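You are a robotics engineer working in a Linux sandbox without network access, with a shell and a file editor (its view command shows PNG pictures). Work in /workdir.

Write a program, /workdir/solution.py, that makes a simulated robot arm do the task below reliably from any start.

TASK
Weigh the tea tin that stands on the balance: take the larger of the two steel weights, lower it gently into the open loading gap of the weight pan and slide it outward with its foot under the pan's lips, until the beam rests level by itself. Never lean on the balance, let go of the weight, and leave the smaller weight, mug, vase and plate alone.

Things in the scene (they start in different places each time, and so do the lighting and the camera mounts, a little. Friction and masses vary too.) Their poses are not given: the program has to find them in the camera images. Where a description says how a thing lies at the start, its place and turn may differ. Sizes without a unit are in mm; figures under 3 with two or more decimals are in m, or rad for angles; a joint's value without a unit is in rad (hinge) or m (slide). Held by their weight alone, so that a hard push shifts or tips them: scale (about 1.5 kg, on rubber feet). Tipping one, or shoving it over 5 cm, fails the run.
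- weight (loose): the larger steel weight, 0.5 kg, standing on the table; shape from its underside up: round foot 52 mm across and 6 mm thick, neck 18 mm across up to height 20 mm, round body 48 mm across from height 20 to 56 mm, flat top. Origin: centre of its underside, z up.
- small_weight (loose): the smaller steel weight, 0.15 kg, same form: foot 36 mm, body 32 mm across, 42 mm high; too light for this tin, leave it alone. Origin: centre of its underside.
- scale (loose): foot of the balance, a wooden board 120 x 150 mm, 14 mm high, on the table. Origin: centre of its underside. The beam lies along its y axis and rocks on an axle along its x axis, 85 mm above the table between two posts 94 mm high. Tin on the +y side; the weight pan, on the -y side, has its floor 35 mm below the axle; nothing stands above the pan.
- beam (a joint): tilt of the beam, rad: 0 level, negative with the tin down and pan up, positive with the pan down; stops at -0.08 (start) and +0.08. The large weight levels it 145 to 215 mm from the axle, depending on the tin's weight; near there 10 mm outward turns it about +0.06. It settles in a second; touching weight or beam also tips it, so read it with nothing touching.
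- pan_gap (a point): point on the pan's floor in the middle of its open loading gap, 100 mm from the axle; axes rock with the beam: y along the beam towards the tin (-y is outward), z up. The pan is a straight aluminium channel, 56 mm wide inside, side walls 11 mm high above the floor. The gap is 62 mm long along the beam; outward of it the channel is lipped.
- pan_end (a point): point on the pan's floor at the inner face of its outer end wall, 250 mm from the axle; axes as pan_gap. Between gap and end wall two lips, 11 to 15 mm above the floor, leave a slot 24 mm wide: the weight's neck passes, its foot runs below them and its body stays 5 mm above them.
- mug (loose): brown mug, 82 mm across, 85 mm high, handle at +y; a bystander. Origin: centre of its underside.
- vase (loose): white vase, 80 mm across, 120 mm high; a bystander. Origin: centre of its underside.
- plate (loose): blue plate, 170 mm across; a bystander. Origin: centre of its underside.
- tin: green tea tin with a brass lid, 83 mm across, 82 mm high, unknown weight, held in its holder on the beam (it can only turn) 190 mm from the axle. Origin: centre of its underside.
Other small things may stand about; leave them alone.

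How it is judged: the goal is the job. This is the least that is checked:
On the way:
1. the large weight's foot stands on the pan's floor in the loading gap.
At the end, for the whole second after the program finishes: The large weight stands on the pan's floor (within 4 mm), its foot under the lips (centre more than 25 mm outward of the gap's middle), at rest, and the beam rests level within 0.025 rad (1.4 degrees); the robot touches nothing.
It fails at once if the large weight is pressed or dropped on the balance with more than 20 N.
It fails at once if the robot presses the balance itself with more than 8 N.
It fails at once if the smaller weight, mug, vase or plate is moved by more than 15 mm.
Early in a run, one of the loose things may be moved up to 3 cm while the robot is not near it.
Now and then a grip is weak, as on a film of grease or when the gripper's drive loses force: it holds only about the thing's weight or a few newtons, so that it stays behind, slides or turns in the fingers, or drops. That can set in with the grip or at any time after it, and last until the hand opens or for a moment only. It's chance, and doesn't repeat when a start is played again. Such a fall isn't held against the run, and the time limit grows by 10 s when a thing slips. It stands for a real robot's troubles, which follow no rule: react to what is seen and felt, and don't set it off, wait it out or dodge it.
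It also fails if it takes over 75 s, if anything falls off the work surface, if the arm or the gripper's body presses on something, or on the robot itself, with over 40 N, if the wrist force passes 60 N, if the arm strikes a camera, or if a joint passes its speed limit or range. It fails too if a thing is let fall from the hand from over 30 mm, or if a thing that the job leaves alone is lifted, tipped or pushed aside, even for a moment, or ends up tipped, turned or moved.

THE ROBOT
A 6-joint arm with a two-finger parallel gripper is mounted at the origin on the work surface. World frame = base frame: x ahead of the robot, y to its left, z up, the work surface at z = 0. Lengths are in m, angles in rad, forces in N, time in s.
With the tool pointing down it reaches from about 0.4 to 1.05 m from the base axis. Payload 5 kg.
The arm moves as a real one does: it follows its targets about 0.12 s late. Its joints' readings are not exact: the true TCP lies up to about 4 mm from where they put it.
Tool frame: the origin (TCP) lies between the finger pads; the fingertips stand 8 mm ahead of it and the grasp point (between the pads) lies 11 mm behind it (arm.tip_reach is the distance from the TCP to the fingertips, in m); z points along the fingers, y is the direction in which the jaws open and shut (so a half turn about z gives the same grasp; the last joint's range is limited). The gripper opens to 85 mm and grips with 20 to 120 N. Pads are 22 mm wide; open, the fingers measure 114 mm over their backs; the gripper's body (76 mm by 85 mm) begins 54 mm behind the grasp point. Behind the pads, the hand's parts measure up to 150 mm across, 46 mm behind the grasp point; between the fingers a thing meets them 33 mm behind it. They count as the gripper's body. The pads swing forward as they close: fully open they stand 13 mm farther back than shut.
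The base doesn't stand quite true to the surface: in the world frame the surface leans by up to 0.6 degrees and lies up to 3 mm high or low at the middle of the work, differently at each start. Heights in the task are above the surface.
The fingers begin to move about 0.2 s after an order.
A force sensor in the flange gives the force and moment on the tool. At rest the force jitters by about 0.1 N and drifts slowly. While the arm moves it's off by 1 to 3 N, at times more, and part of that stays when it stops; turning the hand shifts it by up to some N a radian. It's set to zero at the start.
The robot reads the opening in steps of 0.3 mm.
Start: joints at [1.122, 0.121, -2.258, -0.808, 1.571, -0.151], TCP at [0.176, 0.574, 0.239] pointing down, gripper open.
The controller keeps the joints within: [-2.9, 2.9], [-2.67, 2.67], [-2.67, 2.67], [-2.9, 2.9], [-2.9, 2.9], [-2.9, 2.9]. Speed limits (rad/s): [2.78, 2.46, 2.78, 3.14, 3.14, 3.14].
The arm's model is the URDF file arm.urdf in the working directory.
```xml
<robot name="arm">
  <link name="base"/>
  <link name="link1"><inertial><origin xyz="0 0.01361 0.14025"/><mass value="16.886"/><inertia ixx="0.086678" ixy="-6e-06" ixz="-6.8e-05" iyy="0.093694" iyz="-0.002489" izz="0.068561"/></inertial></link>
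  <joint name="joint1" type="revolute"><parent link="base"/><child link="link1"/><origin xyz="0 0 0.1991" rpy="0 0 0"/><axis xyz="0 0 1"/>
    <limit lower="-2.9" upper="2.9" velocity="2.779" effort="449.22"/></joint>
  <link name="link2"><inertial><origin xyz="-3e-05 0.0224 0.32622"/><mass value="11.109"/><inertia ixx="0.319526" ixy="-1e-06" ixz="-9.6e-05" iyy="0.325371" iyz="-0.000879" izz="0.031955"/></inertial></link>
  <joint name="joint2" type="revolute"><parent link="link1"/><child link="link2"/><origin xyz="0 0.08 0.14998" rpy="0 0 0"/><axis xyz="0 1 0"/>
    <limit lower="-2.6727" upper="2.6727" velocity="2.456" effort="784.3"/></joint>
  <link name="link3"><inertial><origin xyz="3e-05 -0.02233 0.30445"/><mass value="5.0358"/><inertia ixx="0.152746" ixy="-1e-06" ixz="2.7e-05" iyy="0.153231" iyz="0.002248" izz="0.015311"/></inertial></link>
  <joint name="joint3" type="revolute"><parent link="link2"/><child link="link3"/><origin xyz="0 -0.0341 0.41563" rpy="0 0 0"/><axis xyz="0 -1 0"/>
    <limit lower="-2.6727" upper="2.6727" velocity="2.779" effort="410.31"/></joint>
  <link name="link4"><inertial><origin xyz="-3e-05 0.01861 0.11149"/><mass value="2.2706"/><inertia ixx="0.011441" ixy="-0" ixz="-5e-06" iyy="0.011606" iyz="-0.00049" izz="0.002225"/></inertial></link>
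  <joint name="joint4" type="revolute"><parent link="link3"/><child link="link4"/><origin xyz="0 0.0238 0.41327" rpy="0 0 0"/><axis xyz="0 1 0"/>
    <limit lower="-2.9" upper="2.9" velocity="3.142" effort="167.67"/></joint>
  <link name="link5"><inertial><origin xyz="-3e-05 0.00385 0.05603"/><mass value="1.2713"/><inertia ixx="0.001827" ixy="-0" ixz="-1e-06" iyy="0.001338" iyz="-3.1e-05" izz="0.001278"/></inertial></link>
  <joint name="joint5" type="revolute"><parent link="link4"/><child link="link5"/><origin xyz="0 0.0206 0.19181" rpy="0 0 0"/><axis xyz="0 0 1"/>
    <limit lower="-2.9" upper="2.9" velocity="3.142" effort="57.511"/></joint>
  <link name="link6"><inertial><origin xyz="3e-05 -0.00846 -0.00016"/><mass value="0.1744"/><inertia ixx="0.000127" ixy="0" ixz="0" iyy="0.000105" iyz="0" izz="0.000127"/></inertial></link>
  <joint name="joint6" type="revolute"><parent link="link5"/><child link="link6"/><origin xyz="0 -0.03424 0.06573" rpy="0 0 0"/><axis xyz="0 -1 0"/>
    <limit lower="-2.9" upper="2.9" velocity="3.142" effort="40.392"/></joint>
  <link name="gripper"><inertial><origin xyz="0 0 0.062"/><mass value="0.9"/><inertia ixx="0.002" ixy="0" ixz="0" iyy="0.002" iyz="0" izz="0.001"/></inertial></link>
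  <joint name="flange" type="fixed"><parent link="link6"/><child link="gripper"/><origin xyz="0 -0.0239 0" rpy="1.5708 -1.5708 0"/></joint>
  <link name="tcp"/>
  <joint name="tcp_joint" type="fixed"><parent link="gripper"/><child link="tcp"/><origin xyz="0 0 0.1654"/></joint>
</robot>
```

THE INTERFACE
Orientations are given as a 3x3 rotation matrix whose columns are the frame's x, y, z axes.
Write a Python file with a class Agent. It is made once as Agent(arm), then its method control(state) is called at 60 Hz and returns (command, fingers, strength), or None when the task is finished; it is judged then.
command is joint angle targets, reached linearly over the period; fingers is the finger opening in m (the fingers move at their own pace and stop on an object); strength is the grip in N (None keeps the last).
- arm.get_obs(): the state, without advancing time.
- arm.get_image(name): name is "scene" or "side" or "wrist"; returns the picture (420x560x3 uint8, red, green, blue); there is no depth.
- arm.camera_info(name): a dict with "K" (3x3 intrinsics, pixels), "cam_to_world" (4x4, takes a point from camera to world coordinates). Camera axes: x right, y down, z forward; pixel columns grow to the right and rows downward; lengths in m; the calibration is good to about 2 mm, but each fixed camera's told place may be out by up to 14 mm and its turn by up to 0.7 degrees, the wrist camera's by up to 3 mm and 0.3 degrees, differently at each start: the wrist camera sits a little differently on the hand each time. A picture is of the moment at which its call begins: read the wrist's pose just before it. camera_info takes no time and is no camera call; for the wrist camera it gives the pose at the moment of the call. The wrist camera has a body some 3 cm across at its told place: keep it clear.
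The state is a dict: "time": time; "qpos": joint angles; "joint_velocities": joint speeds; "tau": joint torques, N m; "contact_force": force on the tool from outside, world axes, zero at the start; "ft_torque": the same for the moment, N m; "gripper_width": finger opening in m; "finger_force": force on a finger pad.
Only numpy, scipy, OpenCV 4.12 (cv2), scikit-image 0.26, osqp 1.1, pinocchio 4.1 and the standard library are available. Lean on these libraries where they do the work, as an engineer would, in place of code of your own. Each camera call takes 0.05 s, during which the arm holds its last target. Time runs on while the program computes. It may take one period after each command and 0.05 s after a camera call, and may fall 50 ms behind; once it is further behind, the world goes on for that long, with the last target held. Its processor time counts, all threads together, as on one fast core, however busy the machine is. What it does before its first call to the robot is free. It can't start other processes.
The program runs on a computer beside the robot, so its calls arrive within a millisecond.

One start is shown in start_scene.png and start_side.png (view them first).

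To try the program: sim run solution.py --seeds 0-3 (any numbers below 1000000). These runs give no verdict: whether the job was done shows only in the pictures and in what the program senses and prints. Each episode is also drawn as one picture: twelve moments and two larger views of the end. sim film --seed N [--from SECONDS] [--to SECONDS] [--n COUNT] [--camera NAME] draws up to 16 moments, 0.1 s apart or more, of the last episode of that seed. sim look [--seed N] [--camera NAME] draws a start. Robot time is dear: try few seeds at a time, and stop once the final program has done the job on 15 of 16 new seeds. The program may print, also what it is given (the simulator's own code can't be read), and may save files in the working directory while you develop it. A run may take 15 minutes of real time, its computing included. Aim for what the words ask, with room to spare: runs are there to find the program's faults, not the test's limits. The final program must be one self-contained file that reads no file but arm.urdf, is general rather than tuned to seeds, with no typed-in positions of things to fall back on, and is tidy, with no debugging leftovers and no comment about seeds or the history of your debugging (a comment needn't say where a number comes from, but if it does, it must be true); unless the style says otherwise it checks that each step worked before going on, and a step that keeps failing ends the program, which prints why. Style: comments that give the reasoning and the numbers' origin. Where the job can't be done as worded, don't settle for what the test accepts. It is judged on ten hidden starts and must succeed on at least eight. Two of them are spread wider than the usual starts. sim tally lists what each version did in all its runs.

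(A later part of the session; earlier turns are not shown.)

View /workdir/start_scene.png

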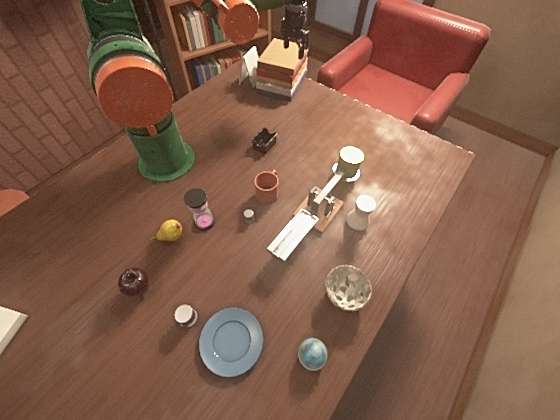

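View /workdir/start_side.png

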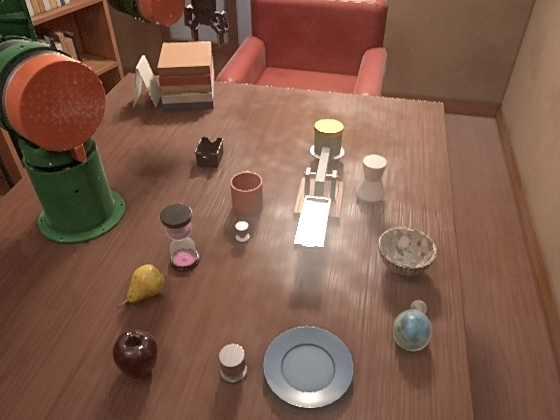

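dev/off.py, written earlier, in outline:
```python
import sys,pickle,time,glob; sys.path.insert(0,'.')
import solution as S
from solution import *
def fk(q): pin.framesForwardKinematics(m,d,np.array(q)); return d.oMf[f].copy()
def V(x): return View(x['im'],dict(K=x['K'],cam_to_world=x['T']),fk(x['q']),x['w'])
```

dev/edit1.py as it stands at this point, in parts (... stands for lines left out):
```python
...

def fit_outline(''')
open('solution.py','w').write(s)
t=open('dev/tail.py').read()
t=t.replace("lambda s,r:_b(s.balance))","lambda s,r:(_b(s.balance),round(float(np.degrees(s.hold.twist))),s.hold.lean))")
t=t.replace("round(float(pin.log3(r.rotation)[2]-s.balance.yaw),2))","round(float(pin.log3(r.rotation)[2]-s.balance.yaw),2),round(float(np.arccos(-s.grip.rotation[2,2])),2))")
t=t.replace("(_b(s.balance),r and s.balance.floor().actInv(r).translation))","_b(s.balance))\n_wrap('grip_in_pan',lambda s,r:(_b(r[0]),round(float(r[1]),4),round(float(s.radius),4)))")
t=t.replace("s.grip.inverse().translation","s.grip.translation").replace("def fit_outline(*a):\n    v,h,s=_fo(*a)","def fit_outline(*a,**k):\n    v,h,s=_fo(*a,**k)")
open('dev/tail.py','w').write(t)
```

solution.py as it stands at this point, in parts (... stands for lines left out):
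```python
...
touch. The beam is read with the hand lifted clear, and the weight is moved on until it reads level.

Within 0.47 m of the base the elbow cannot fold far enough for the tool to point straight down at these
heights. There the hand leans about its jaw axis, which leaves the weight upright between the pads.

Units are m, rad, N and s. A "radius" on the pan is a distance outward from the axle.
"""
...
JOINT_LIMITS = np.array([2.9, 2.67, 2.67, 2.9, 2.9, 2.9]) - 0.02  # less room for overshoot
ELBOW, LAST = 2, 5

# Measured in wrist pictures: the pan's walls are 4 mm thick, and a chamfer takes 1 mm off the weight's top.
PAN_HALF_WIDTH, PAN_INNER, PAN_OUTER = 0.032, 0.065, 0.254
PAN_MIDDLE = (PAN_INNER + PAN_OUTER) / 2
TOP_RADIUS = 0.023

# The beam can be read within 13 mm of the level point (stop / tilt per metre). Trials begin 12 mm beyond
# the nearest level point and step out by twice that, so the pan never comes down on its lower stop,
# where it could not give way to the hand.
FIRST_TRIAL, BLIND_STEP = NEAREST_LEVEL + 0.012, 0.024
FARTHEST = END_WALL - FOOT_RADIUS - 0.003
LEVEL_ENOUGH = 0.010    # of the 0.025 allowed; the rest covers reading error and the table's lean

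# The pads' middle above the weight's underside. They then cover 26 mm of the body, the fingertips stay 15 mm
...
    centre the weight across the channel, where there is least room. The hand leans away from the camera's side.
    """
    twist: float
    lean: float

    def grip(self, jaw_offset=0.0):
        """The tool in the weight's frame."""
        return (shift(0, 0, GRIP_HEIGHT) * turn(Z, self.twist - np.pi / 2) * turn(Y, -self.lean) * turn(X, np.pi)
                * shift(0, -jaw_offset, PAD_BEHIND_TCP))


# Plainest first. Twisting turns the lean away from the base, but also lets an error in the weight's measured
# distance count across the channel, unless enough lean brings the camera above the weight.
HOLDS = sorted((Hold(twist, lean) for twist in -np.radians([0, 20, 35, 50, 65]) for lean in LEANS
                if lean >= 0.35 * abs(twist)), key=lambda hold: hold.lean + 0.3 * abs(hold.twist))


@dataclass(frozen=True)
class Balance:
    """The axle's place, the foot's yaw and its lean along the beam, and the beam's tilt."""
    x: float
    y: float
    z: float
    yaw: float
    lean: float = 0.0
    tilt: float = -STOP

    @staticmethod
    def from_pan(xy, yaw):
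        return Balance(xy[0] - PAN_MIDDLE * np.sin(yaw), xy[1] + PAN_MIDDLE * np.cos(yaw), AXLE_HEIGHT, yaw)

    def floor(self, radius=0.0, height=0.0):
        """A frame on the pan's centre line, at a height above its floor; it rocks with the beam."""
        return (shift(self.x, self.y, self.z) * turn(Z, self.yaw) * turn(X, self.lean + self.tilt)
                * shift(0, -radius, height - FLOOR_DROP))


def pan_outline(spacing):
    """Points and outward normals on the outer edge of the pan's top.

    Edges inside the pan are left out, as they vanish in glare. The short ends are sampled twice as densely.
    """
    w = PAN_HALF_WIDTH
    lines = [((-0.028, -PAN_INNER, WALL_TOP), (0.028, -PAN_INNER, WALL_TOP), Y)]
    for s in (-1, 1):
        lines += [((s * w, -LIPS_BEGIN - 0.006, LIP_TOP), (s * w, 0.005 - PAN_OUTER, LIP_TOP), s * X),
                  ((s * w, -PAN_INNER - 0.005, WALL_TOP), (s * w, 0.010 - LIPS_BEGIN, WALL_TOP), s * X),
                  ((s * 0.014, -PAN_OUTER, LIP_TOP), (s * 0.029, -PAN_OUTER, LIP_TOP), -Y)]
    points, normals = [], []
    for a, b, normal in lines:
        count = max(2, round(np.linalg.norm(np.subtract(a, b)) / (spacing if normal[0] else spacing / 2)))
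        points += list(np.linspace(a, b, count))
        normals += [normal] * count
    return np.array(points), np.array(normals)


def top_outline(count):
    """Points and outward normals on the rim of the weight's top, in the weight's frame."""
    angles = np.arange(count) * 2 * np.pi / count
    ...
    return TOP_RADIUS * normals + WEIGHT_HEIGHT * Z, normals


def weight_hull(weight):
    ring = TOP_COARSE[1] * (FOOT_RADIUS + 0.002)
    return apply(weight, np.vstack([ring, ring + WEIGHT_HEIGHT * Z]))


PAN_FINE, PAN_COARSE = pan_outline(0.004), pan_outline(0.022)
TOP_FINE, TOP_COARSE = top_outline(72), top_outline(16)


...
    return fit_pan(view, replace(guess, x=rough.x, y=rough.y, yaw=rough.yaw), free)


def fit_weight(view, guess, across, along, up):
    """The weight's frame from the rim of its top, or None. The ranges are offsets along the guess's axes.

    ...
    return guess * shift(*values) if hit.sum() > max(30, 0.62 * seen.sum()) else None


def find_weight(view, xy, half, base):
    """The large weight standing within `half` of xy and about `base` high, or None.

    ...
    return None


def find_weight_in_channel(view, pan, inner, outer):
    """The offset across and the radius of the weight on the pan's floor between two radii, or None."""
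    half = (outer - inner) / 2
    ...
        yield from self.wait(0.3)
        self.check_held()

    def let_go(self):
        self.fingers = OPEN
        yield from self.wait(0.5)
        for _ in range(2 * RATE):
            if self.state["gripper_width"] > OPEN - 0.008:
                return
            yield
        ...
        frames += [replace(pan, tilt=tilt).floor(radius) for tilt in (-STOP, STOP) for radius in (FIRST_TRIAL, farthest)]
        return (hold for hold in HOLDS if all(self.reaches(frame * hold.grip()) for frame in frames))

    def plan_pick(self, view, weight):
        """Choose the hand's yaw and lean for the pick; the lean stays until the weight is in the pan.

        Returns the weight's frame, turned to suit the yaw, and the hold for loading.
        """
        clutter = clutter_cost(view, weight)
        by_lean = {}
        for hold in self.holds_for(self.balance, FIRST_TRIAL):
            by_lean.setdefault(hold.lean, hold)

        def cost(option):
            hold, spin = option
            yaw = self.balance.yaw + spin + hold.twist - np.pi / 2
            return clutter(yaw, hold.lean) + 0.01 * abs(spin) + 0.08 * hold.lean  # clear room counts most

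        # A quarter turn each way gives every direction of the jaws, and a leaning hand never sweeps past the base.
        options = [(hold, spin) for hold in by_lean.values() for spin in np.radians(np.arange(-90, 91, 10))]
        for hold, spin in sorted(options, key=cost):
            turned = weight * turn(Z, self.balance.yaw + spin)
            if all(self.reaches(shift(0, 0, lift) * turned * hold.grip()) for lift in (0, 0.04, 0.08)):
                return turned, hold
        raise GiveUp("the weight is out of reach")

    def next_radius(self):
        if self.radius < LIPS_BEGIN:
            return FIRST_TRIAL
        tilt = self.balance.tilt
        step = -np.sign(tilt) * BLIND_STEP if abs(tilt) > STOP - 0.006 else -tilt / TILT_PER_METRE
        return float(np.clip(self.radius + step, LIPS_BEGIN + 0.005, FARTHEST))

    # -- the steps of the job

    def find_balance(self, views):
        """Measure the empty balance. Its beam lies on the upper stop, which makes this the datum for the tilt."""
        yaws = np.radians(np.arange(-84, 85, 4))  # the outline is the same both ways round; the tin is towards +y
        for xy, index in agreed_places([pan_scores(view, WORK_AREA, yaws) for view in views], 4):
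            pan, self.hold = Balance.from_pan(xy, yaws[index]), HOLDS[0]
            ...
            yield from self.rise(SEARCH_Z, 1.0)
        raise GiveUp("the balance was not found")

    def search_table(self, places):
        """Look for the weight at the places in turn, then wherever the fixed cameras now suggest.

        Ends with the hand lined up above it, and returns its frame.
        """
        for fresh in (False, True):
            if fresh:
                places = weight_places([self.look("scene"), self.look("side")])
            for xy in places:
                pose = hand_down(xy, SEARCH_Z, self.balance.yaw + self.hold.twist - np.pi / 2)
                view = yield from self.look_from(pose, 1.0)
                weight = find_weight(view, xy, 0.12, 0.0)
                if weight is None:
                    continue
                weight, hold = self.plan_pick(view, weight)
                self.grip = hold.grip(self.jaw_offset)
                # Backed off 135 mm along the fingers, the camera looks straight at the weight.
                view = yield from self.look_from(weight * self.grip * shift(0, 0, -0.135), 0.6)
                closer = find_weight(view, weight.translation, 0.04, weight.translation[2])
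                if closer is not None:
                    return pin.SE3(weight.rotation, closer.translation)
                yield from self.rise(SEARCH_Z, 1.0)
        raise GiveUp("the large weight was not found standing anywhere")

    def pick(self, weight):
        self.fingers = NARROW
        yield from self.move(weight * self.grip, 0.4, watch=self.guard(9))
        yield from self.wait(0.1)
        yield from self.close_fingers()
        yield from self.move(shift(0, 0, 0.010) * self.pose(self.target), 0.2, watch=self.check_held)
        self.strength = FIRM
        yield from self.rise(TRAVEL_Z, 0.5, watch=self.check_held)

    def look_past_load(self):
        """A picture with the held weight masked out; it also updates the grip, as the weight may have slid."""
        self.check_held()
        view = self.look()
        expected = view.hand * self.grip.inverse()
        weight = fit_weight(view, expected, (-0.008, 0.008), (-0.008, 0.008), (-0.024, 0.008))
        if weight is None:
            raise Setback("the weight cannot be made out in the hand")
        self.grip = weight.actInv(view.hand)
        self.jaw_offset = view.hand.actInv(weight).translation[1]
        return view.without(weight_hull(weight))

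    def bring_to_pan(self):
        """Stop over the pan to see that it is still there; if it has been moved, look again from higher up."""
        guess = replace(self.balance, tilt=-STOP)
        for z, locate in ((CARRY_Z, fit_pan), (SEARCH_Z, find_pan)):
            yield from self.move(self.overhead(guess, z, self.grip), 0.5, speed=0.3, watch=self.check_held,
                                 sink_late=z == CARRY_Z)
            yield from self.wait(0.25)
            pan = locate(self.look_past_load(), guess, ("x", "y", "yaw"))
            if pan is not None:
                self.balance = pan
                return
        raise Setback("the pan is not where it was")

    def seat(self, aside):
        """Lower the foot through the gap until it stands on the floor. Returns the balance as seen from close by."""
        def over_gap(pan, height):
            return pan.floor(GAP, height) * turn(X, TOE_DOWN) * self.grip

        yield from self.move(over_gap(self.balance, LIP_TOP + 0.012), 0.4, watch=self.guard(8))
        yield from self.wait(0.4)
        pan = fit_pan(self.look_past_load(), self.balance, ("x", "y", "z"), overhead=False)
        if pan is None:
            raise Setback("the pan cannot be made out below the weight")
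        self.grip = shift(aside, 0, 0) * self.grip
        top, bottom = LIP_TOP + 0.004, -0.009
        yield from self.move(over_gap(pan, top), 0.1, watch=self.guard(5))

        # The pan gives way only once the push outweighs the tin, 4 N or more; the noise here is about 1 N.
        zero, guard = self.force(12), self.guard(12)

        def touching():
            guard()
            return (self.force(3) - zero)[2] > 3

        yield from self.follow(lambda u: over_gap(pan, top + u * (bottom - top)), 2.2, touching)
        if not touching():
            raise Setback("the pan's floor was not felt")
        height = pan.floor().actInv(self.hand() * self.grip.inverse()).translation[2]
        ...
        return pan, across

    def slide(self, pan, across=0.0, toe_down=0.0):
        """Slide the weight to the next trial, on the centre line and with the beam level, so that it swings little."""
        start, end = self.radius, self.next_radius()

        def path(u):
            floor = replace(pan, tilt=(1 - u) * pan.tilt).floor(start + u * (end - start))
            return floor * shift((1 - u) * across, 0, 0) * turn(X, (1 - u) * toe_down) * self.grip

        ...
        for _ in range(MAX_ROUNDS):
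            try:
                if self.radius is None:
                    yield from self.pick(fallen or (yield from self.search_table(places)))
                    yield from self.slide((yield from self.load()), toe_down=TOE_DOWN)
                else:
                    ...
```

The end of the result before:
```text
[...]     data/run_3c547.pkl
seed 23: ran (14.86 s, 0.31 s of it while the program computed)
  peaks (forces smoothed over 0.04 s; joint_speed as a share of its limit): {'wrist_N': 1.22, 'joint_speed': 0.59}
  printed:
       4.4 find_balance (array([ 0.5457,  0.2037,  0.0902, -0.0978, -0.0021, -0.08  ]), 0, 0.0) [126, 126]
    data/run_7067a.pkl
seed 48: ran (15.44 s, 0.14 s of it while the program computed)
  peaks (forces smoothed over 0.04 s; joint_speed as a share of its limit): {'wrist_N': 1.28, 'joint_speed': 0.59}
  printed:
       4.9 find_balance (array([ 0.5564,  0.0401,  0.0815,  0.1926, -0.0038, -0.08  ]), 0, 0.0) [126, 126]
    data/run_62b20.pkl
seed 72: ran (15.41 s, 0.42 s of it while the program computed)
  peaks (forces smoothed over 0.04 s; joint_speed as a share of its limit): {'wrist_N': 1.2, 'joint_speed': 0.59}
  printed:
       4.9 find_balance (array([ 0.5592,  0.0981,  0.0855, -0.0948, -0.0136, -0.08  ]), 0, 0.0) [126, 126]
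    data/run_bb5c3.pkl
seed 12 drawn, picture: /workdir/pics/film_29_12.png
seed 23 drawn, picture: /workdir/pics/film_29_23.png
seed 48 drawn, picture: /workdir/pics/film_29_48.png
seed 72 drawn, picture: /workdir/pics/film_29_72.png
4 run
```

```bash
cd /workdir; python3 -c "
import cv2,numpy as np,pickle
rows=[]
for n in '3c547 7067a 62b20 bb5c3'.split():
    r,_=pickle.load(open(f'data/run_{n}.pkl','rb'))
    rows.append(np.hstack([r[i]['im'][:,90:470] for i in (3,4,5,6,7,9)]))
cv2.imwrite('m.png',np.vstack(rows)[...,::-1])
rows=[]
for n in '6a329 df89d dac68'.split():
    r,_=pickle.load(open(f'data/run_{n}.pkl','rb'))
    rows.append(np.hstack([r[i]['im'] for i in (2,3,-1)]))
cv2.imwrite('m2.png',np.vstack(rows)[...,::-1])"
```

View /workdir/m.png

View /workdir/m2.png

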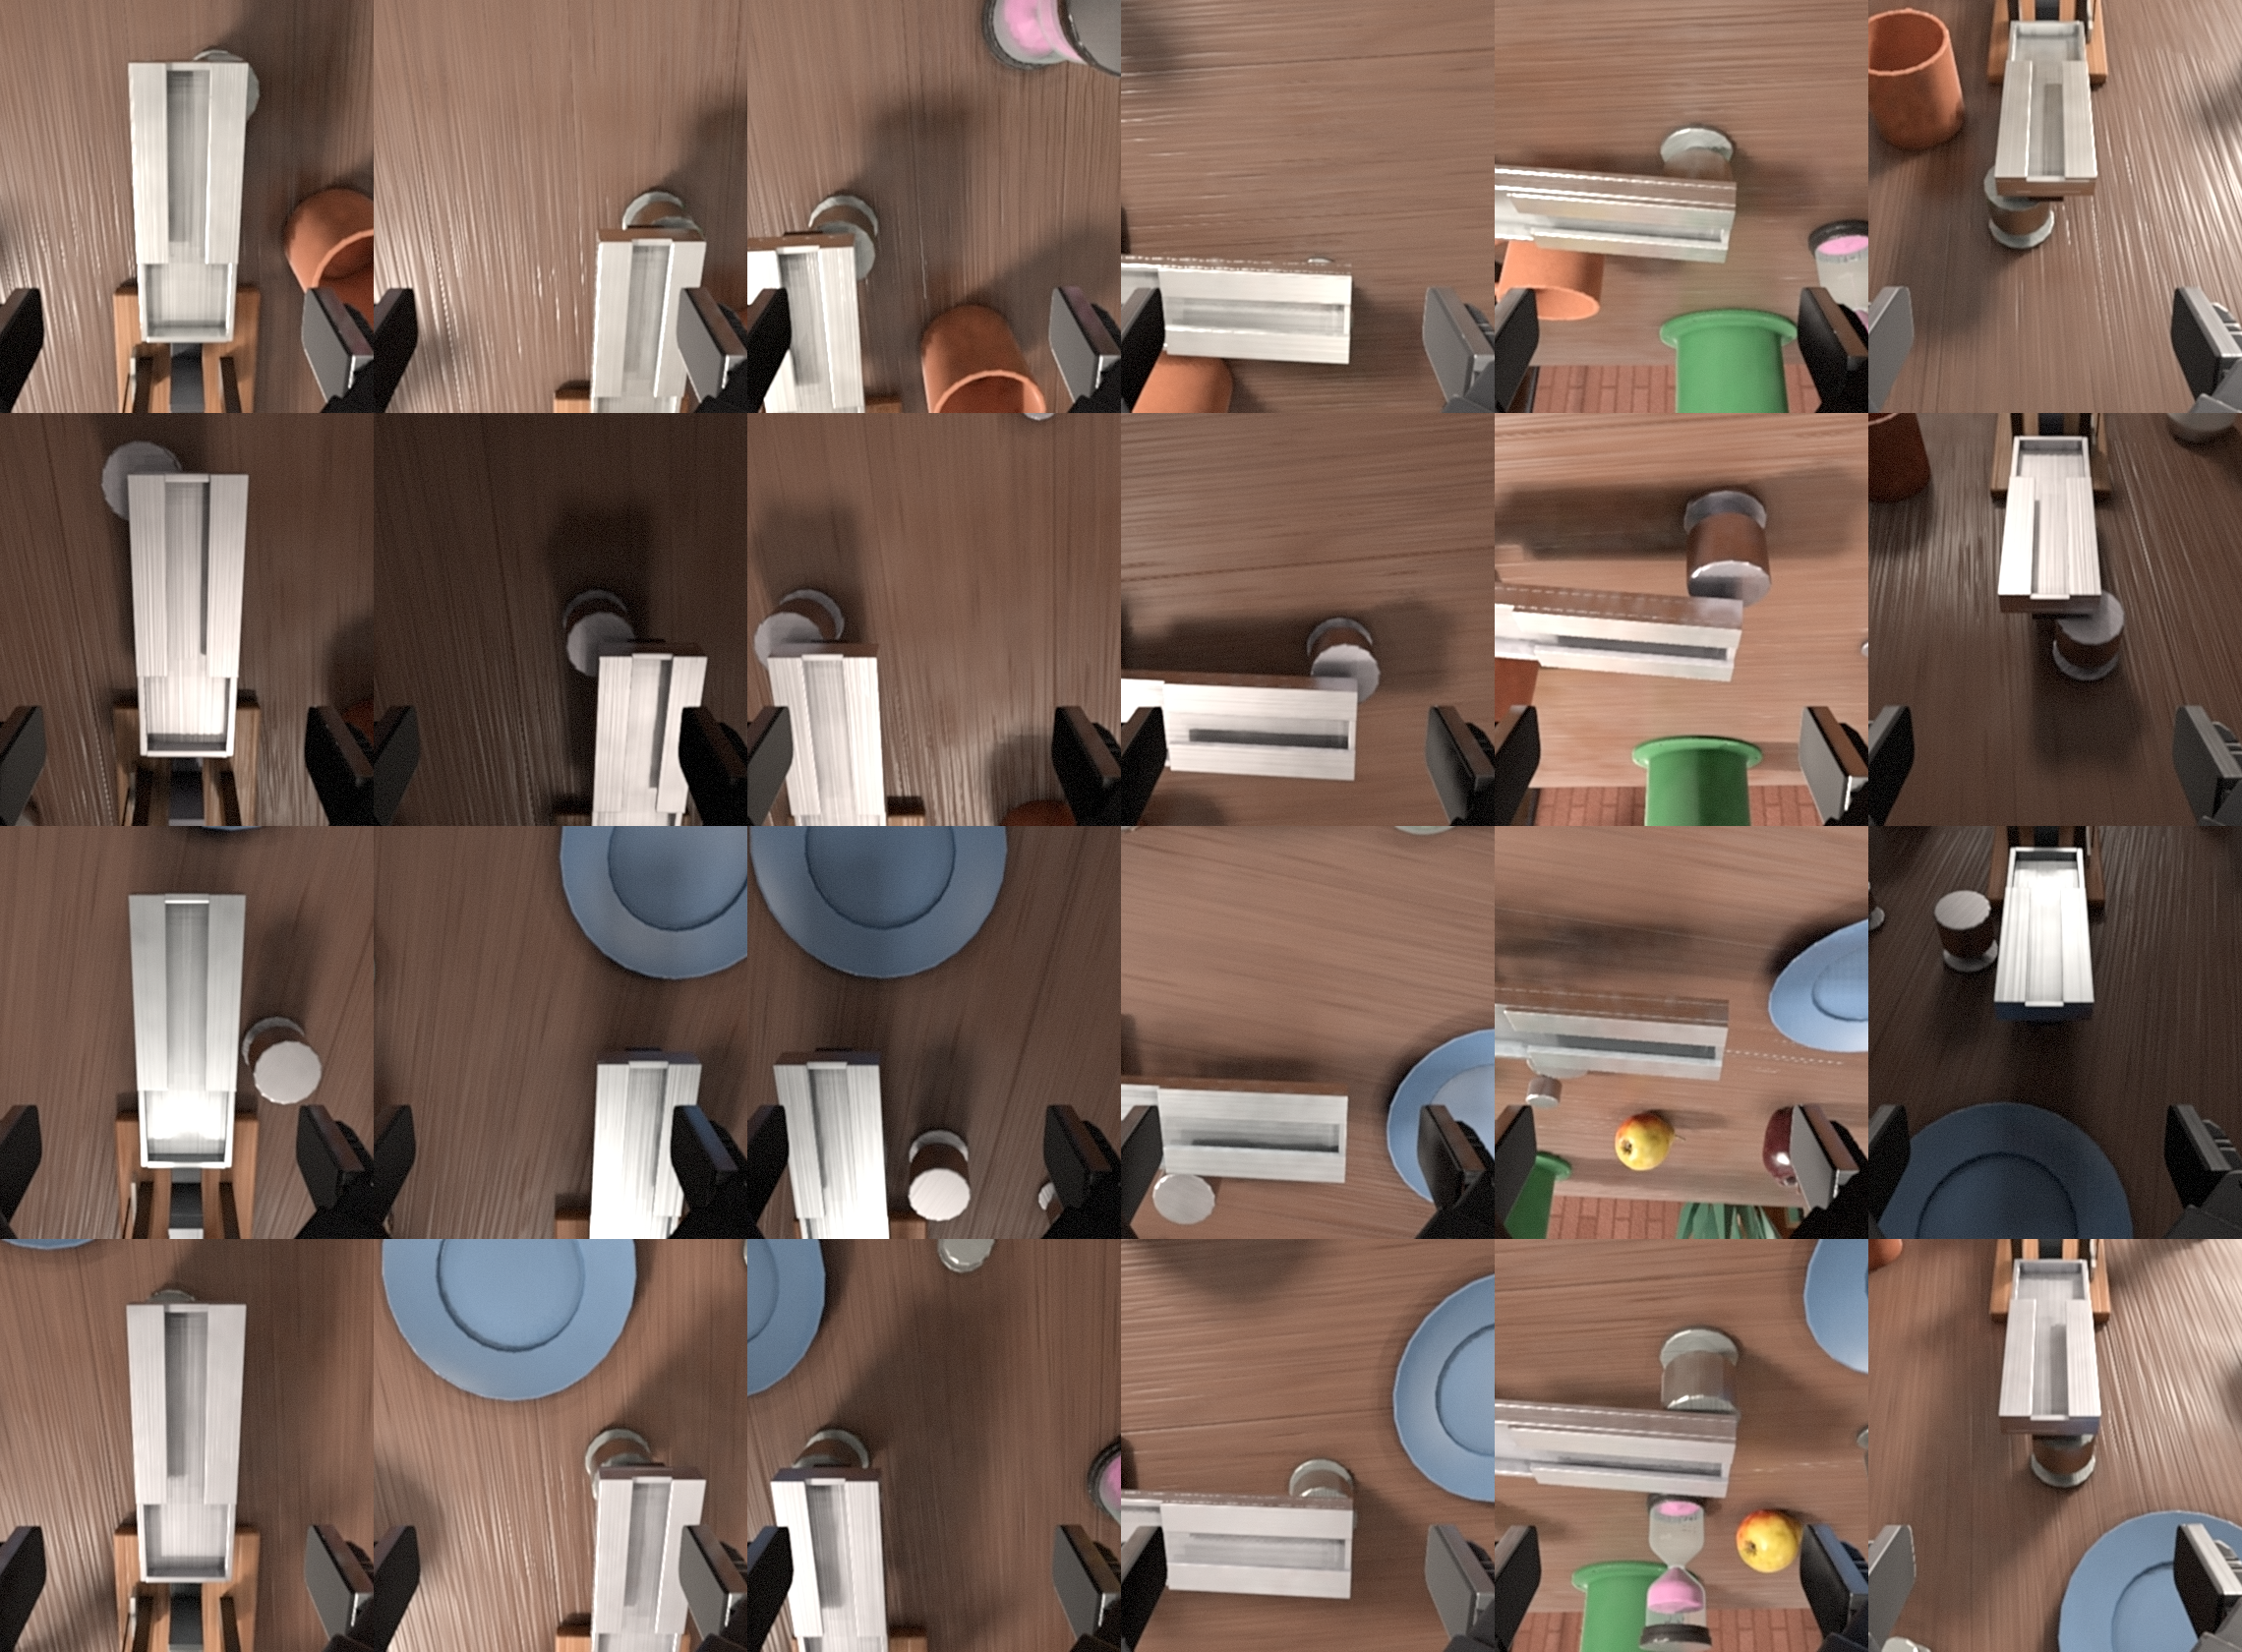

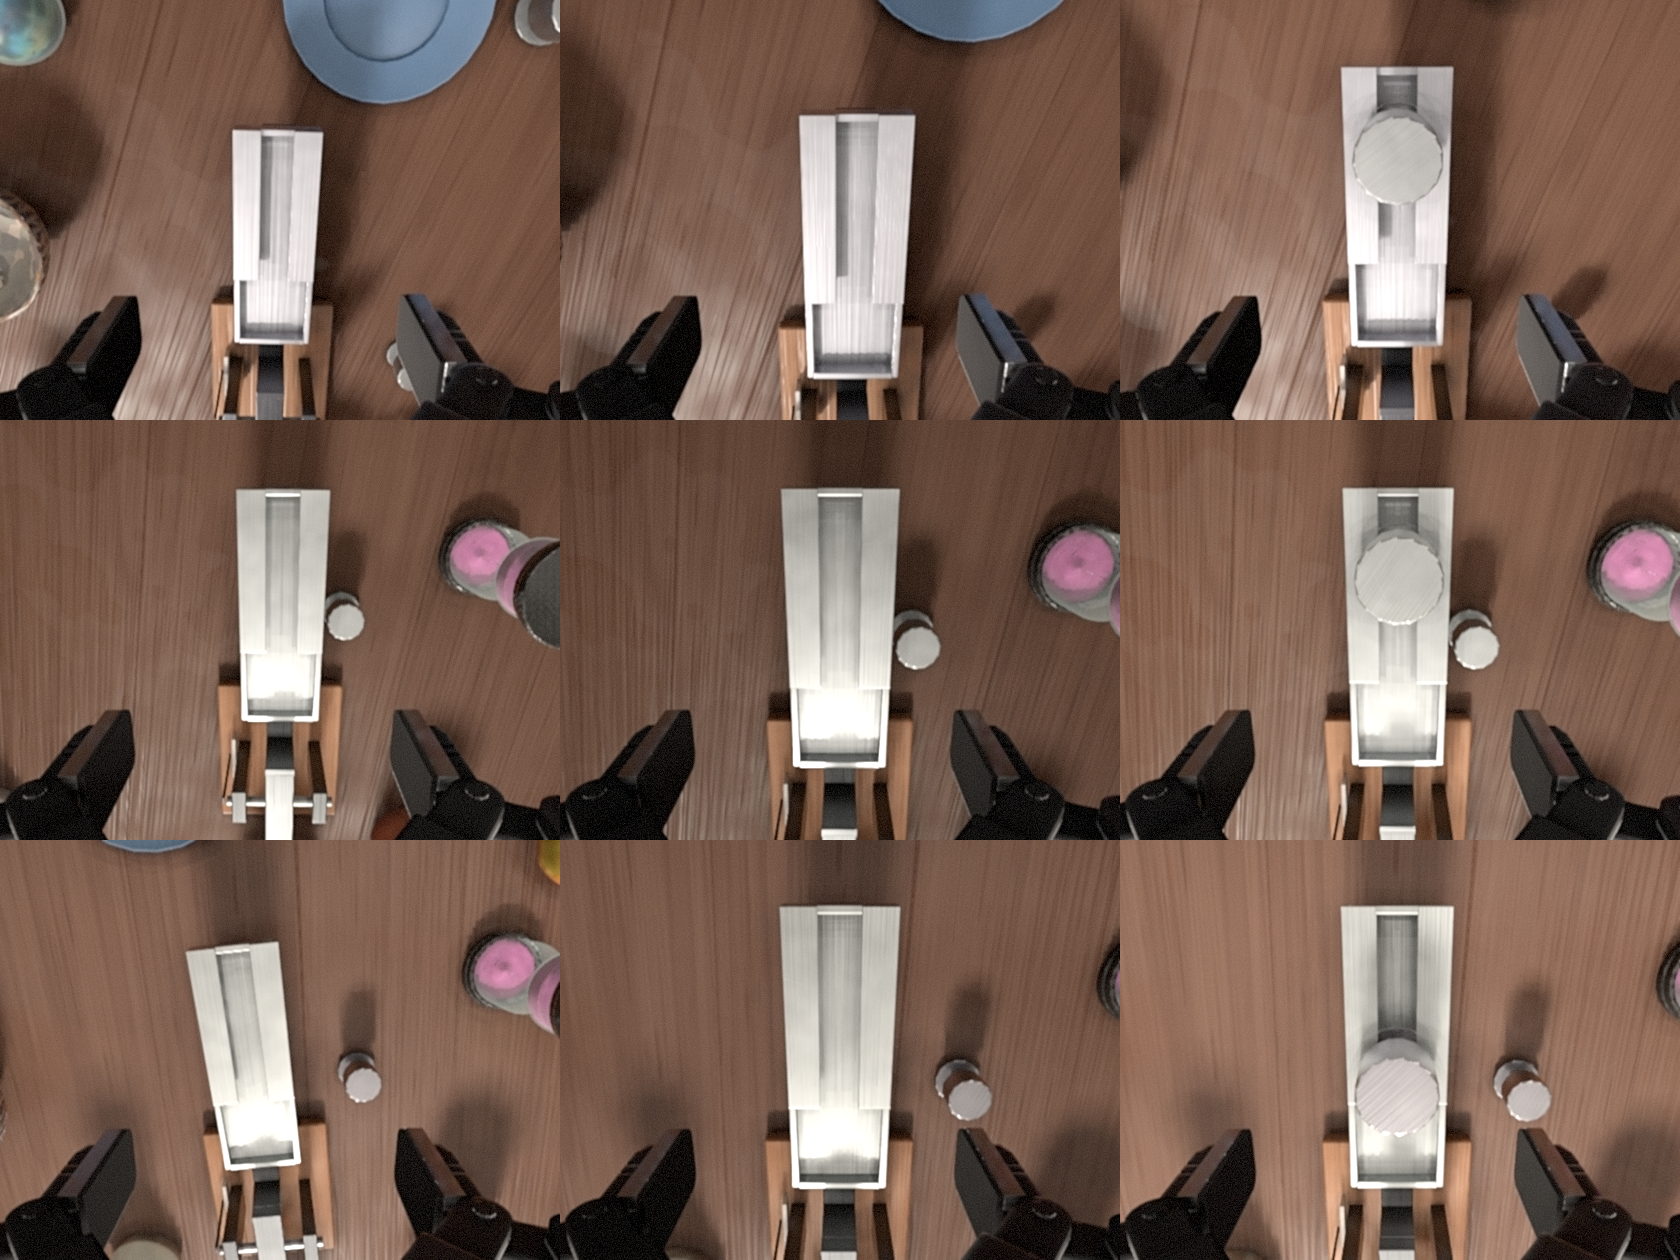

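```bash
cd /workdir; cat dev/ed.py - > dev/edit8.py <<'E'
rep('''heights. There the hand leans about its jaw axis, which leaves the weight upright between the pads.
''','''heights. There the hand leans about its jaw axis, which leaves the weight upright between the pads. A
weight that stands under the pan's raised end is first drawn out with the hand leaning further still.
''')
rep('''# Measured in wrist pictures: the pan's walls are 4 mm thick, and a chamfer takes 1 mm off the weight's top.''','''# Measured in wrist pictures: the pan's walls are 4 mm thick, its floor lies on a bar 24 mm wide that
# reaches about 10 mm down, and a chamfer takes 1 mm off the weight's top.''')
rep('''TOP_RADIUS = 0.023
''','''WALL, BAR_HALF_WIDTH, BAR_DEPTH = 0.004, 0.012, 0.010
TOP_RADIUS = 0.023
''')
rep('''LEVEL_ENOUGH = 0.010 ''','''RELEASE_TILT = -0.02    # near level, so the beam swings little; at 0 the bar could meet the small weight's top
LEVEL_ENOUGH = 0.010 ''')
rep('''    lean: float

    def grip''','''    lean: float
    height: float = GRIP_HEIGHT
    short: float = 0.0  # how far the pads' middle stops short of the weight's axis

    def grip''')
rep('''        return (shift(0, 0, GRIP_HEIGHT) * turn(Z, self.twist - np.pi / 2) * turn(Y, -self.lean) * turn(X, np.pi)
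                * shift(0, -jaw_offset, PAD_BEHIND_TCP))''','''        return (shift(0, 0, self.height) * turn(Z, self.twist - np.pi / 2) * turn(Y, -self.lean) * turn(X, np.pi)
                * shift(0, -jaw_offset, PAD_BEHIND_TCP - self.short))''')
rep('''key=lambda hold: hold.lean + 0.3 * abs(hold.twist))
''','''key=lambda hold: hold.lean + 0.3 * abs(hold.twist))
# For reaching in under the pan's outer end: low on the body and with the fingertips. At a lean of 1.05 the
# hand's body is still 28 mm above the table.
LOW_HOLDS = [Hold(np.pi, lean, 0.030, 0.008) for lean in (0.75, 0.9, 1.05)]


def box_points(*ranges):
    """Points at most 5 mm apart throughout a box."""
    axes = [np.linspace(low, high, int((high - low) / 0.005) + 2) for low, high in ranges]
    return np.stack(np.meshgrid(*axes), -1).reshape(-1, 3)


def hand_points():
    """The hand opened to NARROW, in the tool's frame. The links' 40 mm thickness is an estimate."""
    def back(near, far):
        return -PAD_BEHIND_TCP - far, -PAD_BEHIND_TCP - near

    finger = box_points((-0.013, 0.013), (NARROW / 2, NARROW / 2 + 0.015), back(-0.019, 0.033))
    return np.vstack([finger, finger * [1, -1, 1],
                      box_points((-0.020, 0.020), (-0.060, 0.060), back(0.033, 0.046)),
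                      box_points((-0.020, 0.020), (-0.075, 0.075), back(0.046, 0.054)),
                      box_points((-0.038, 0.038), (-0.043, 0.043), back(0.054, 0.100))])


HAND_POINTS = hand_points()
''')
rep('''                * shift(0, -radius, height - FLOOR_DROP))
''','''                * shift(0, -radius, height - FLOOR_DROP))

    def clearance(self, hand):
        """Least distance from the hand to the pan, its bar, the posts and the tin."""
        w, along = PAN_HALF_WIDTH, (-PAN_OUTER, -PAN_INNER)
        boxes = np.array([[(-w, w), along, (-WALL, LIP_TOP)],
                          [(-BAR_HALF_WIDTH, BAR_HALF_WIDTH), along, (-BAR_DEPTH, 0)],
                          [(-0.055, 0.055), (-0.015, 0.015), (-0.050, 0.045)],
                          [(-0.050, 0.050), (0.140, 0.240), (-0.050, 0.100)]])[:, None]
        points = apply(self.floor().inverse() * hand, HAND_POINTS)
        return np.linalg.norm(points - np.clip(points, boxes[..., 0], boxes[..., 1]), axis=-1).min()

    def way_clear(self, weight, room):
        """The level shift that takes a weight on the table at least `room` from the pan's outline."""
        level = replace(self, lean=0, tilt=0).floor()
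        x, y, _ = level.actInv(weight.translation)
        out = np.array([np.sign(x) * max(abs(x) - PAN_HALF_WIDTH, 0), min(y + PAN_OUTER, 0), 0])
        distance = np.linalg.norm(out)
        if distance > 0:
            return shift(*level.rotation @ out * max(room / distance - 1, 0))
        return shift(*level.rotation @ Y * -(y + PAN_OUTER + room))
''')
between('def top_outline','def weight_hull','''def rim_outline(count, radius=TOP_RADIUS, height=WEIGHT_HEIGHT):
    """Points and outward normals on a rim of the weight (by default its top's), in the weight's frame."""
    angles = np.arange(count) * 2 * np.pi / count
    normals = np.c_[np.cos(angles), np.sin(angles), np.zeros(count)]
    return radius * normals + height * Z, normals


def pan_hull(pan):
    w = PAN_HALF_WIDTH + 0.001
    return apply(pan.floor(), box_points((-w, w), (-PAN_OUTER - 0.001, -PAN_INNER), (-BAR_DEPTH, LIP_TOP)))


''')
rep('top_outline(72), top_outline(16)','rim_outline(72), rim_outline(16)')
between('def fit_weight','def find_weight(','''def fit_weight(view, guess, across, along, up, outline=TOP_FINE, height_spread=0.01):
    """The weight's frame from the rim of its top, or None. The ranges are offsets along the guess's axes.

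    The top mirrors its surroundings and may be brighter or darker than what lies behind it, and the foot
    shows arcs much like the rim. So every offset is tried, for the one with an edge all the way round.
    The distance comes from the top's apparent size and is good to about 2 percent.
    """
    mm = 1e-3 * view.K[0, 0] / view.camera.actInv(guess.act(WEIGHT_HEIGHT * Z))[2]  # pixels in a millimetre
    axes = [np.arange(low, high + 1e-6, step)
            for (low, high), step in ((across, 0.001), (along, 0.001), (up, 0.008 / mm))]
    offsets = np.stack(np.meshgrid(*axes), -1).reshape(-1, 3)
    points, normals = outline[0][::2], outline[1][::2]
    outward = view.project(apply(guess, points + 1e-3 * normals)) - view.project(apply(guess, points))
    outward /= np.linalg.norm(outward, axis=1, keepdims=True)
    smooth = cv2.GaussianBlur(view.rgb, (0, 0), 0.3 * mm)
    slopes = [cv2.Sobel(smooth, -1, *order, scale=mm / 8) * view.usable[..., None]  # grey levels a millimetre
              for order in ((1, 0), (0, 1))]
    score = np.zeros(len(offsets))
    for point, (right, down) in zip(points, outward):
        pixels = view.project(apply(guess, offsets + point)).astype(np.float32).reshape(len(axes[1]), -1, 2)
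        by_x, by_y = (cv2.remap(slope, pixels, None, cv2.INTER_LINEAR).reshape(-1, 3) for slope in slopes)
        score += np.tanh(np.abs(right * by_x + down * by_y).max(1) / 20)  # saturates, so that all parts count alike

    # The rim is drawn as a polygon with a chamfer, which strays up to a millimetre from the circle.
    values, hit, seen = fit_outline(view, outline, lambda v: guess * shift(*v), offsets[score.argmax()],
                                    np.array([0.01, 0.01, height_spread]), (2 * mm, 1.5 * mm), max(1.0, 0.9 * mm),
                                    either_way=True)
    # Chance edges on the empty pan match up to 55 percent of the rim, the real rim 65 percent or more.
    return guess * shift(*values) if hit.sum() > max(30, 0.62 * seen.sum()) else None


''')
rep('''def find_weight_in_channel''','''def find_weight_under_pan(view, pan):
    """The weight standing under the pan's outer end, the only part high enough for it, or None.

    The pan hides most of the top, so the near halves of the foot's rim and the body's lower rim are added.
    """
    guess = shift(*pan.floor(PAN_OUTER).translation[:2], pan.z - AXLE_HEIGHT) * turn(Z, pan.yaw)
    eye = guess.actInv(view.camera.translation)
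    rims = [rim_outline(72, FOOT_RADIUS - 0.0005, 0.004), rim_outline(72, BODY_RADIUS - 0.0005, 0.0205)]
    near = TOP_FINE[1] @ eye > 0
    outline = [np.vstack([TOP_FINE[part]] + [rim[part][near] for rim in rims]) for part in (0, 1)]
    weight = fit_weight(view.without(pan_hull(pan), *view.fingers), guess, (-0.055, 0.055), (-0.025, 0.035), (0, 0),
                        outline, height_spread=1e-4)
    return weight and shift(*weight.translation)


def find_weight_in_channel''')
rep('''        Returns the weight's frame, turned to suit the yaw, and the hold for loading.
        """
        clutter = clutter_cost(view, weight)
        by_lean''','''        Returns the weight's frame, turned to suit the yaw, and the hold; None if it cannot be picked from above.
        """
        by_lean''')
rep('def plan_pick(self, view, weight):','def plan_pick(self, weight, clutter):')
between('''
        def cost(option):
            hold, spin''','    def next_radius','''        # A quarter turn each way gives every direction of the jaws, and a leaning hand never sweeps past the base.
        return self.best_grip(weight, clutter, by_lean.values(), np.arange(-90, 91, 10), (0, 0.04, 0.08))

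    def best_grip(self, weight, clutter, holds, degrees, lifts):
        """The clearest hold and turn of the weight's frame that the arm reaches without touching the balance."""
        def cost(option):
            hold, spin = option
            yaw = self.balance.yaw + spin + hold.twist - np.pi / 2
            return clutter(yaw, hold.lean) + 0.01 * abs(spin) + 0.08 * hold.lean  # clear room counts most

        options = sorted(((hold, spin) for hold in holds for spin in np.radians(degrees)), key=cost)
        for room in (0.010, 0.004):  # the camera's mount may put the hand 3 mm from where it is meant
            for hold, spin in options:
                turned = weight * turn(Z, self.balance.yaw + spin)
                hand = turned * hold.grip()
                if all(self.reaches(shift(0, 0, lift) * hand) for lift in lifts) and self.balance.clearance(hand) > room:
                    return turned, hold
        return None

''')
between('    def search_table','    def look_past_load','''    def search_table(self, places):
        """Look for the weight at the places in turn, then wherever the fixed cameras now suggest.

        Returns its frame and the picture that shows it.
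        """
        def candidates():
            yield places[0]
            yield self.balance.floor(PAN_OUTER + 0.04).translation[:2]  # here the pan hides it from the fixed cameras
            yield from places[1:]
            yield from weight_places([self.look("scene"), self.look("side")])

        for xy in candidates():
            pose = hand_down(xy, SEARCH_Z, self.balance.yaw + self.hold.twist - np.pi / 2)
            view = yield from self.look_from(pose, 1.0)
            weight = find_weight(view, xy, 0.14, 0.0) or find_weight_under_pan(view, self.balance)
            if weight is not None:
                return weight, view
        raise GiveUp("the large weight was not found standing anywhere")

    def line_up(self, weight, hold):
        """Look again from 135 mm back along the fingers, where the camera faces the weight. Returns its frame."""
        self.grip = hold.grip(self.jaw_offset)
        view = yield from self.look_from(weight * self.grip * shift(0, 0, -0.135), 0.6)
        closer = (find_weight(view, weight.translation, 0.04, weight.translation[2])
                  or find_weight_under_pan(view, self.balance))
        if closer is None or np.linalg.norm((closer.translation - weight.translation)[:2]) > 0.012:
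            raise Setback("the weight is not where it was seen")
        return pin.SE3(weight.rotation, closer.translation)

    def take_hold(self, weight, accel):
        self.fingers = NARROW
        yield from self.move(weight * self.grip, accel, watch=self.guard(8))
        yield from self.wait(0.1)
        yield from self.close_fingers()

    def draw_clear(self, weight, room):
        """Skim the held weight away from the pan; there is no more than a few millimetres above it to lift into."""
        way = self.balance.way_clear(weight, room)
        if np.any(way.translation):
            yield from self.move(way * shift(0, 0, 0.001) * self.pose(self.target), 0.15, watch=self.check_held)
        return way * weight

    def pull_out(self, weight, clutter):
        """Reach in from beyond the pan's end and draw the weight into the open. Returns where it then stands."""
        # Turn the hand round while it is upright, so that it never leans towards the base.
        upright = hand_down(self.pose(self.target).translation, SEARCH_Z, self.balance.yaw + np.pi / 2)
        yield from self.move(upright, 1.0)
        plan = self.best_grip(weight, clutter, LOW_HOLDS, np.arange(-30, 51, 10), (0,))
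        if plan is None:
            raise GiveUp("the weight cannot be gripped without touching the balance")
        weight = yield from self.line_up(*plan)
        yield from self.take_hold(weight, 0.15)
        weight = yield from self.draw_clear(weight, 0.050)  # room for a finger beside it
        yield from self.let_go(NARROW)
        yield from self.move(self.pose(self.target) * shift(0, 0, -0.10), 0.6)
        self.fingers = OPEN
        yield from self.move(upright, 1.0)
        return weight.translation[:2]

    def pick(self, weight):
        """Grip the weight, for which the hand is lined up, and lift it."""
        yield from self.take_hold(weight, 0.4)
        if weight.translation[2] < FLOOR_DROP:  # on the table, not fallen on to the pan
            yield from self.draw_clear(weight, FOOT_RADIUS + 0.007)
        yield from self.move(shift(0, 0, 0.010) * self.pose(self.target), 0.2, watch=self.check_held)
        self.strength = FIRM
        yield from self.rise(TRAVEL_Z, 0.5, watch=self.check_held)

    def fetch(self, places):
        """Find the weight on the table and pick it up."""
        for _ in range(2):
            weight, view = yield from self.search_table(places)
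            clutter = clutter_cost(view, weight)
            plan = self.plan_pick(weight, clutter)
            if plan is not None:
                yield from self.pick((yield from self.line_up(*plan)))
                return
            places = [(yield from self.pull_out(weight, clutter))]
        raise GiveUp("the weight cannot be picked from above")

''')
rep('''    def let_go(self):
        self.fingers = OPEN''','''    def let_go(self, opening=OPEN):
        self.fingers = opening''')
rep('> OPEN - 0.008','> opening - 0.008')
rep('''yield from self.pick(fallen or (yield from self.search_table(places)))''','''yield from self.pick(fallen) if fallen else self.fetch(places)''')
rep('''on the centre line and with the beam level, so that it swings little."""''','''bringing it on to the centre line and the beam near level."""''')
rep('''            floor = replace(pan, tilt=(1 - u) * pan.tilt).floor''','''            floor = replace(pan, tilt=pan.tilt + u * (RELEASE_TILT - pan.tilt)).floor''')
save()
t=open('dev/tail.py').read()
import re
t=re.sub(r"_wrap\('search_table'.*\n","_wrap('search_table',lambda s,r:(r[0].translation,s.balance.floor().actInv(r[0].translation)))\n_wrap('line_up',lambda s,r:(r.translation,round(float(pin.log3(r.rotation)[2]-s.balance.yaw),2),round(float(np.arccos(-s.grip.rotation[2,2])),2),round(float(s.balance.clearance(r*s.grip)),4)))\n_wrap('pull_out',lambda s,r:r)\n",t)
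open('dev/tail.py','w').write(t)
E
python3 dev/edit8.py
cat > dev/under.py <<'E'
from off import *
for n in '3c547 7067a bb5c3 62b20 6a329 df89d f8b06 67350 20261 214aa'.split():
    r,_=pickle.load(open(f'data/run_{n}.pkl','rb')); vs=[V(x) for x in r[:10]]; yaws=np.radians(np.arange(-84,85,4))
    xy,i=agreed_places([pan_scores(v,WORK_AREA,yaws) for v in vs[:2]],4)[0]
    pan=find_pan(vs[2],Balance.from_pan(xy,yaws[i]),('x','y','z','yaw')); pan=find_pan(vs[3],pan,('x','y','z','yaw','lean')); print(n)
    for i in ((2,3,4,5,8,9) if n in '3c547 7067a bb5c3 62b20' else (2,3,4,5)):
        t=time.time(); w=find_weight_under_pan(vs[i],pan); l=last[:]; t=time.time()-t; w2=find_weight(vs[i],pan.floor(.29).translation,.14,0)
        lv=replace(pan,tilt=0,lean=0).floor(); print('  ',i,w and lv.actInv(w.translation)*1e3,l,round(t,2),w2 and lv.actInv(w2.translation)*1e3)
E
python3 dev/under.py
```

```text
3c547
   2 [ -19.5 -236.7  -50. ] [47, 52] 0.16 None
   3 None [22, 22] 0.13 None
   4 [ -18.9 -235.8  -50. ] [57, 66] 0.12 None
   5 [ -18.5 -236.8  -50. ] [90, 101] 0.12 [-137.3 -380.5  -43.5]
   8 None [16, 37] 0.12 [-139.2 -365.5  -55.5]
   9 [ -21.1 -236.1  -50. ] [94, 101] 0.12 [ -18.3 -255.3  -69.8]
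7067a
   2 [  28.5 -249.6  -50. ] [83, 101] 0.12 [  28.4 -249.6  -49.9]
   3 None [62, 120] 0.16 None
   4 [  28.7 -247.8  -53. ] [111, 120] 0.11 [  29.1 -249.   -50.8]
   5 [  30.2 -248.6  -54.3] [102, 108] 0.13 [  29.2 -249.9  -52.1]
   8 [  30.1 -251.3  -50. ] [50, 71] 0.14 [  28.8 -250.3  -41.8]
   9 [  30.1 -250.7  -56.5] [114, 122] 0.12 [  30.3 -251.1  -56.7]
bb5c3
   2 None [34, 140] 0.13 None
   3 None [24, 39] 0.12 None
   4 [  10.9 -237.   -50. ] [75, 82] 0.11 None
   5 [  11.3 -237.1  -50. ] [62, 68] 0.1 None
   8 None [22, 103] 0.11 None
   9 [  11.9 -234.8  -50. ] [71, 83] 0.1 None
62b20
   2 None [25, 133] 0.14 [ -67.9 -138.8  -44.3]
   3 None [9, 96] 0.12 [ -68.9 -137.4  -46.7]
   4 None [17, 133] 0.11 None
   5 None [18, 125] 0.11 [ -68.9 -137.7  -48.5]
   8 None [16, 44] 0.13 None
   9 None [25, 123] 0.13 [ -71.8 -134.8  -43.7]
6a329
   2 None [37, 115] 0.15 None
   3 None [35, 138] 0.12 None
   4 None [16, 46] 0.12 None
   5 None [5, 26] 0.14 None
df89d
   2 None [9, 104] 0.13 None
   3 None [3, 109] 0.11 None
   4 None [0, 0] 0.1 None
   5 None [0, 0] 0.11 None
f8b06
   2 None [25, 131] 0.12 [-148.4 -198.4  -48.3]
   3 None [5, 95] 0.11 [-149.8 -197.7  -50.5]
   4 None [30, 104] 0.12 [-151.2 -199.8  -47. ]
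   5 None [24, 131] 0.12 [-150.5 -198.5  -50.8]
67350
   2 None [28, 135] 0.12 [-117.8 -131.6  -54.2]
   3 None [31, 135] 0.16 None
   4 None [2, 115] 0.18 None
   5 None [0, 0] 0.16 None
20261
   2 None [26, 112] 0.16 None
   3 None [23, 125] 0.18 None
   4 None [0, 0] 0.14 None
   5 None [0, 0] 0.15 None
214aa
   2 None [23, 133] 0.16 None
   3 None [15, 97] 0.17 None
   4 None [0, 0] 0.13 None
   5 None [0, 0] 0.13 None
```

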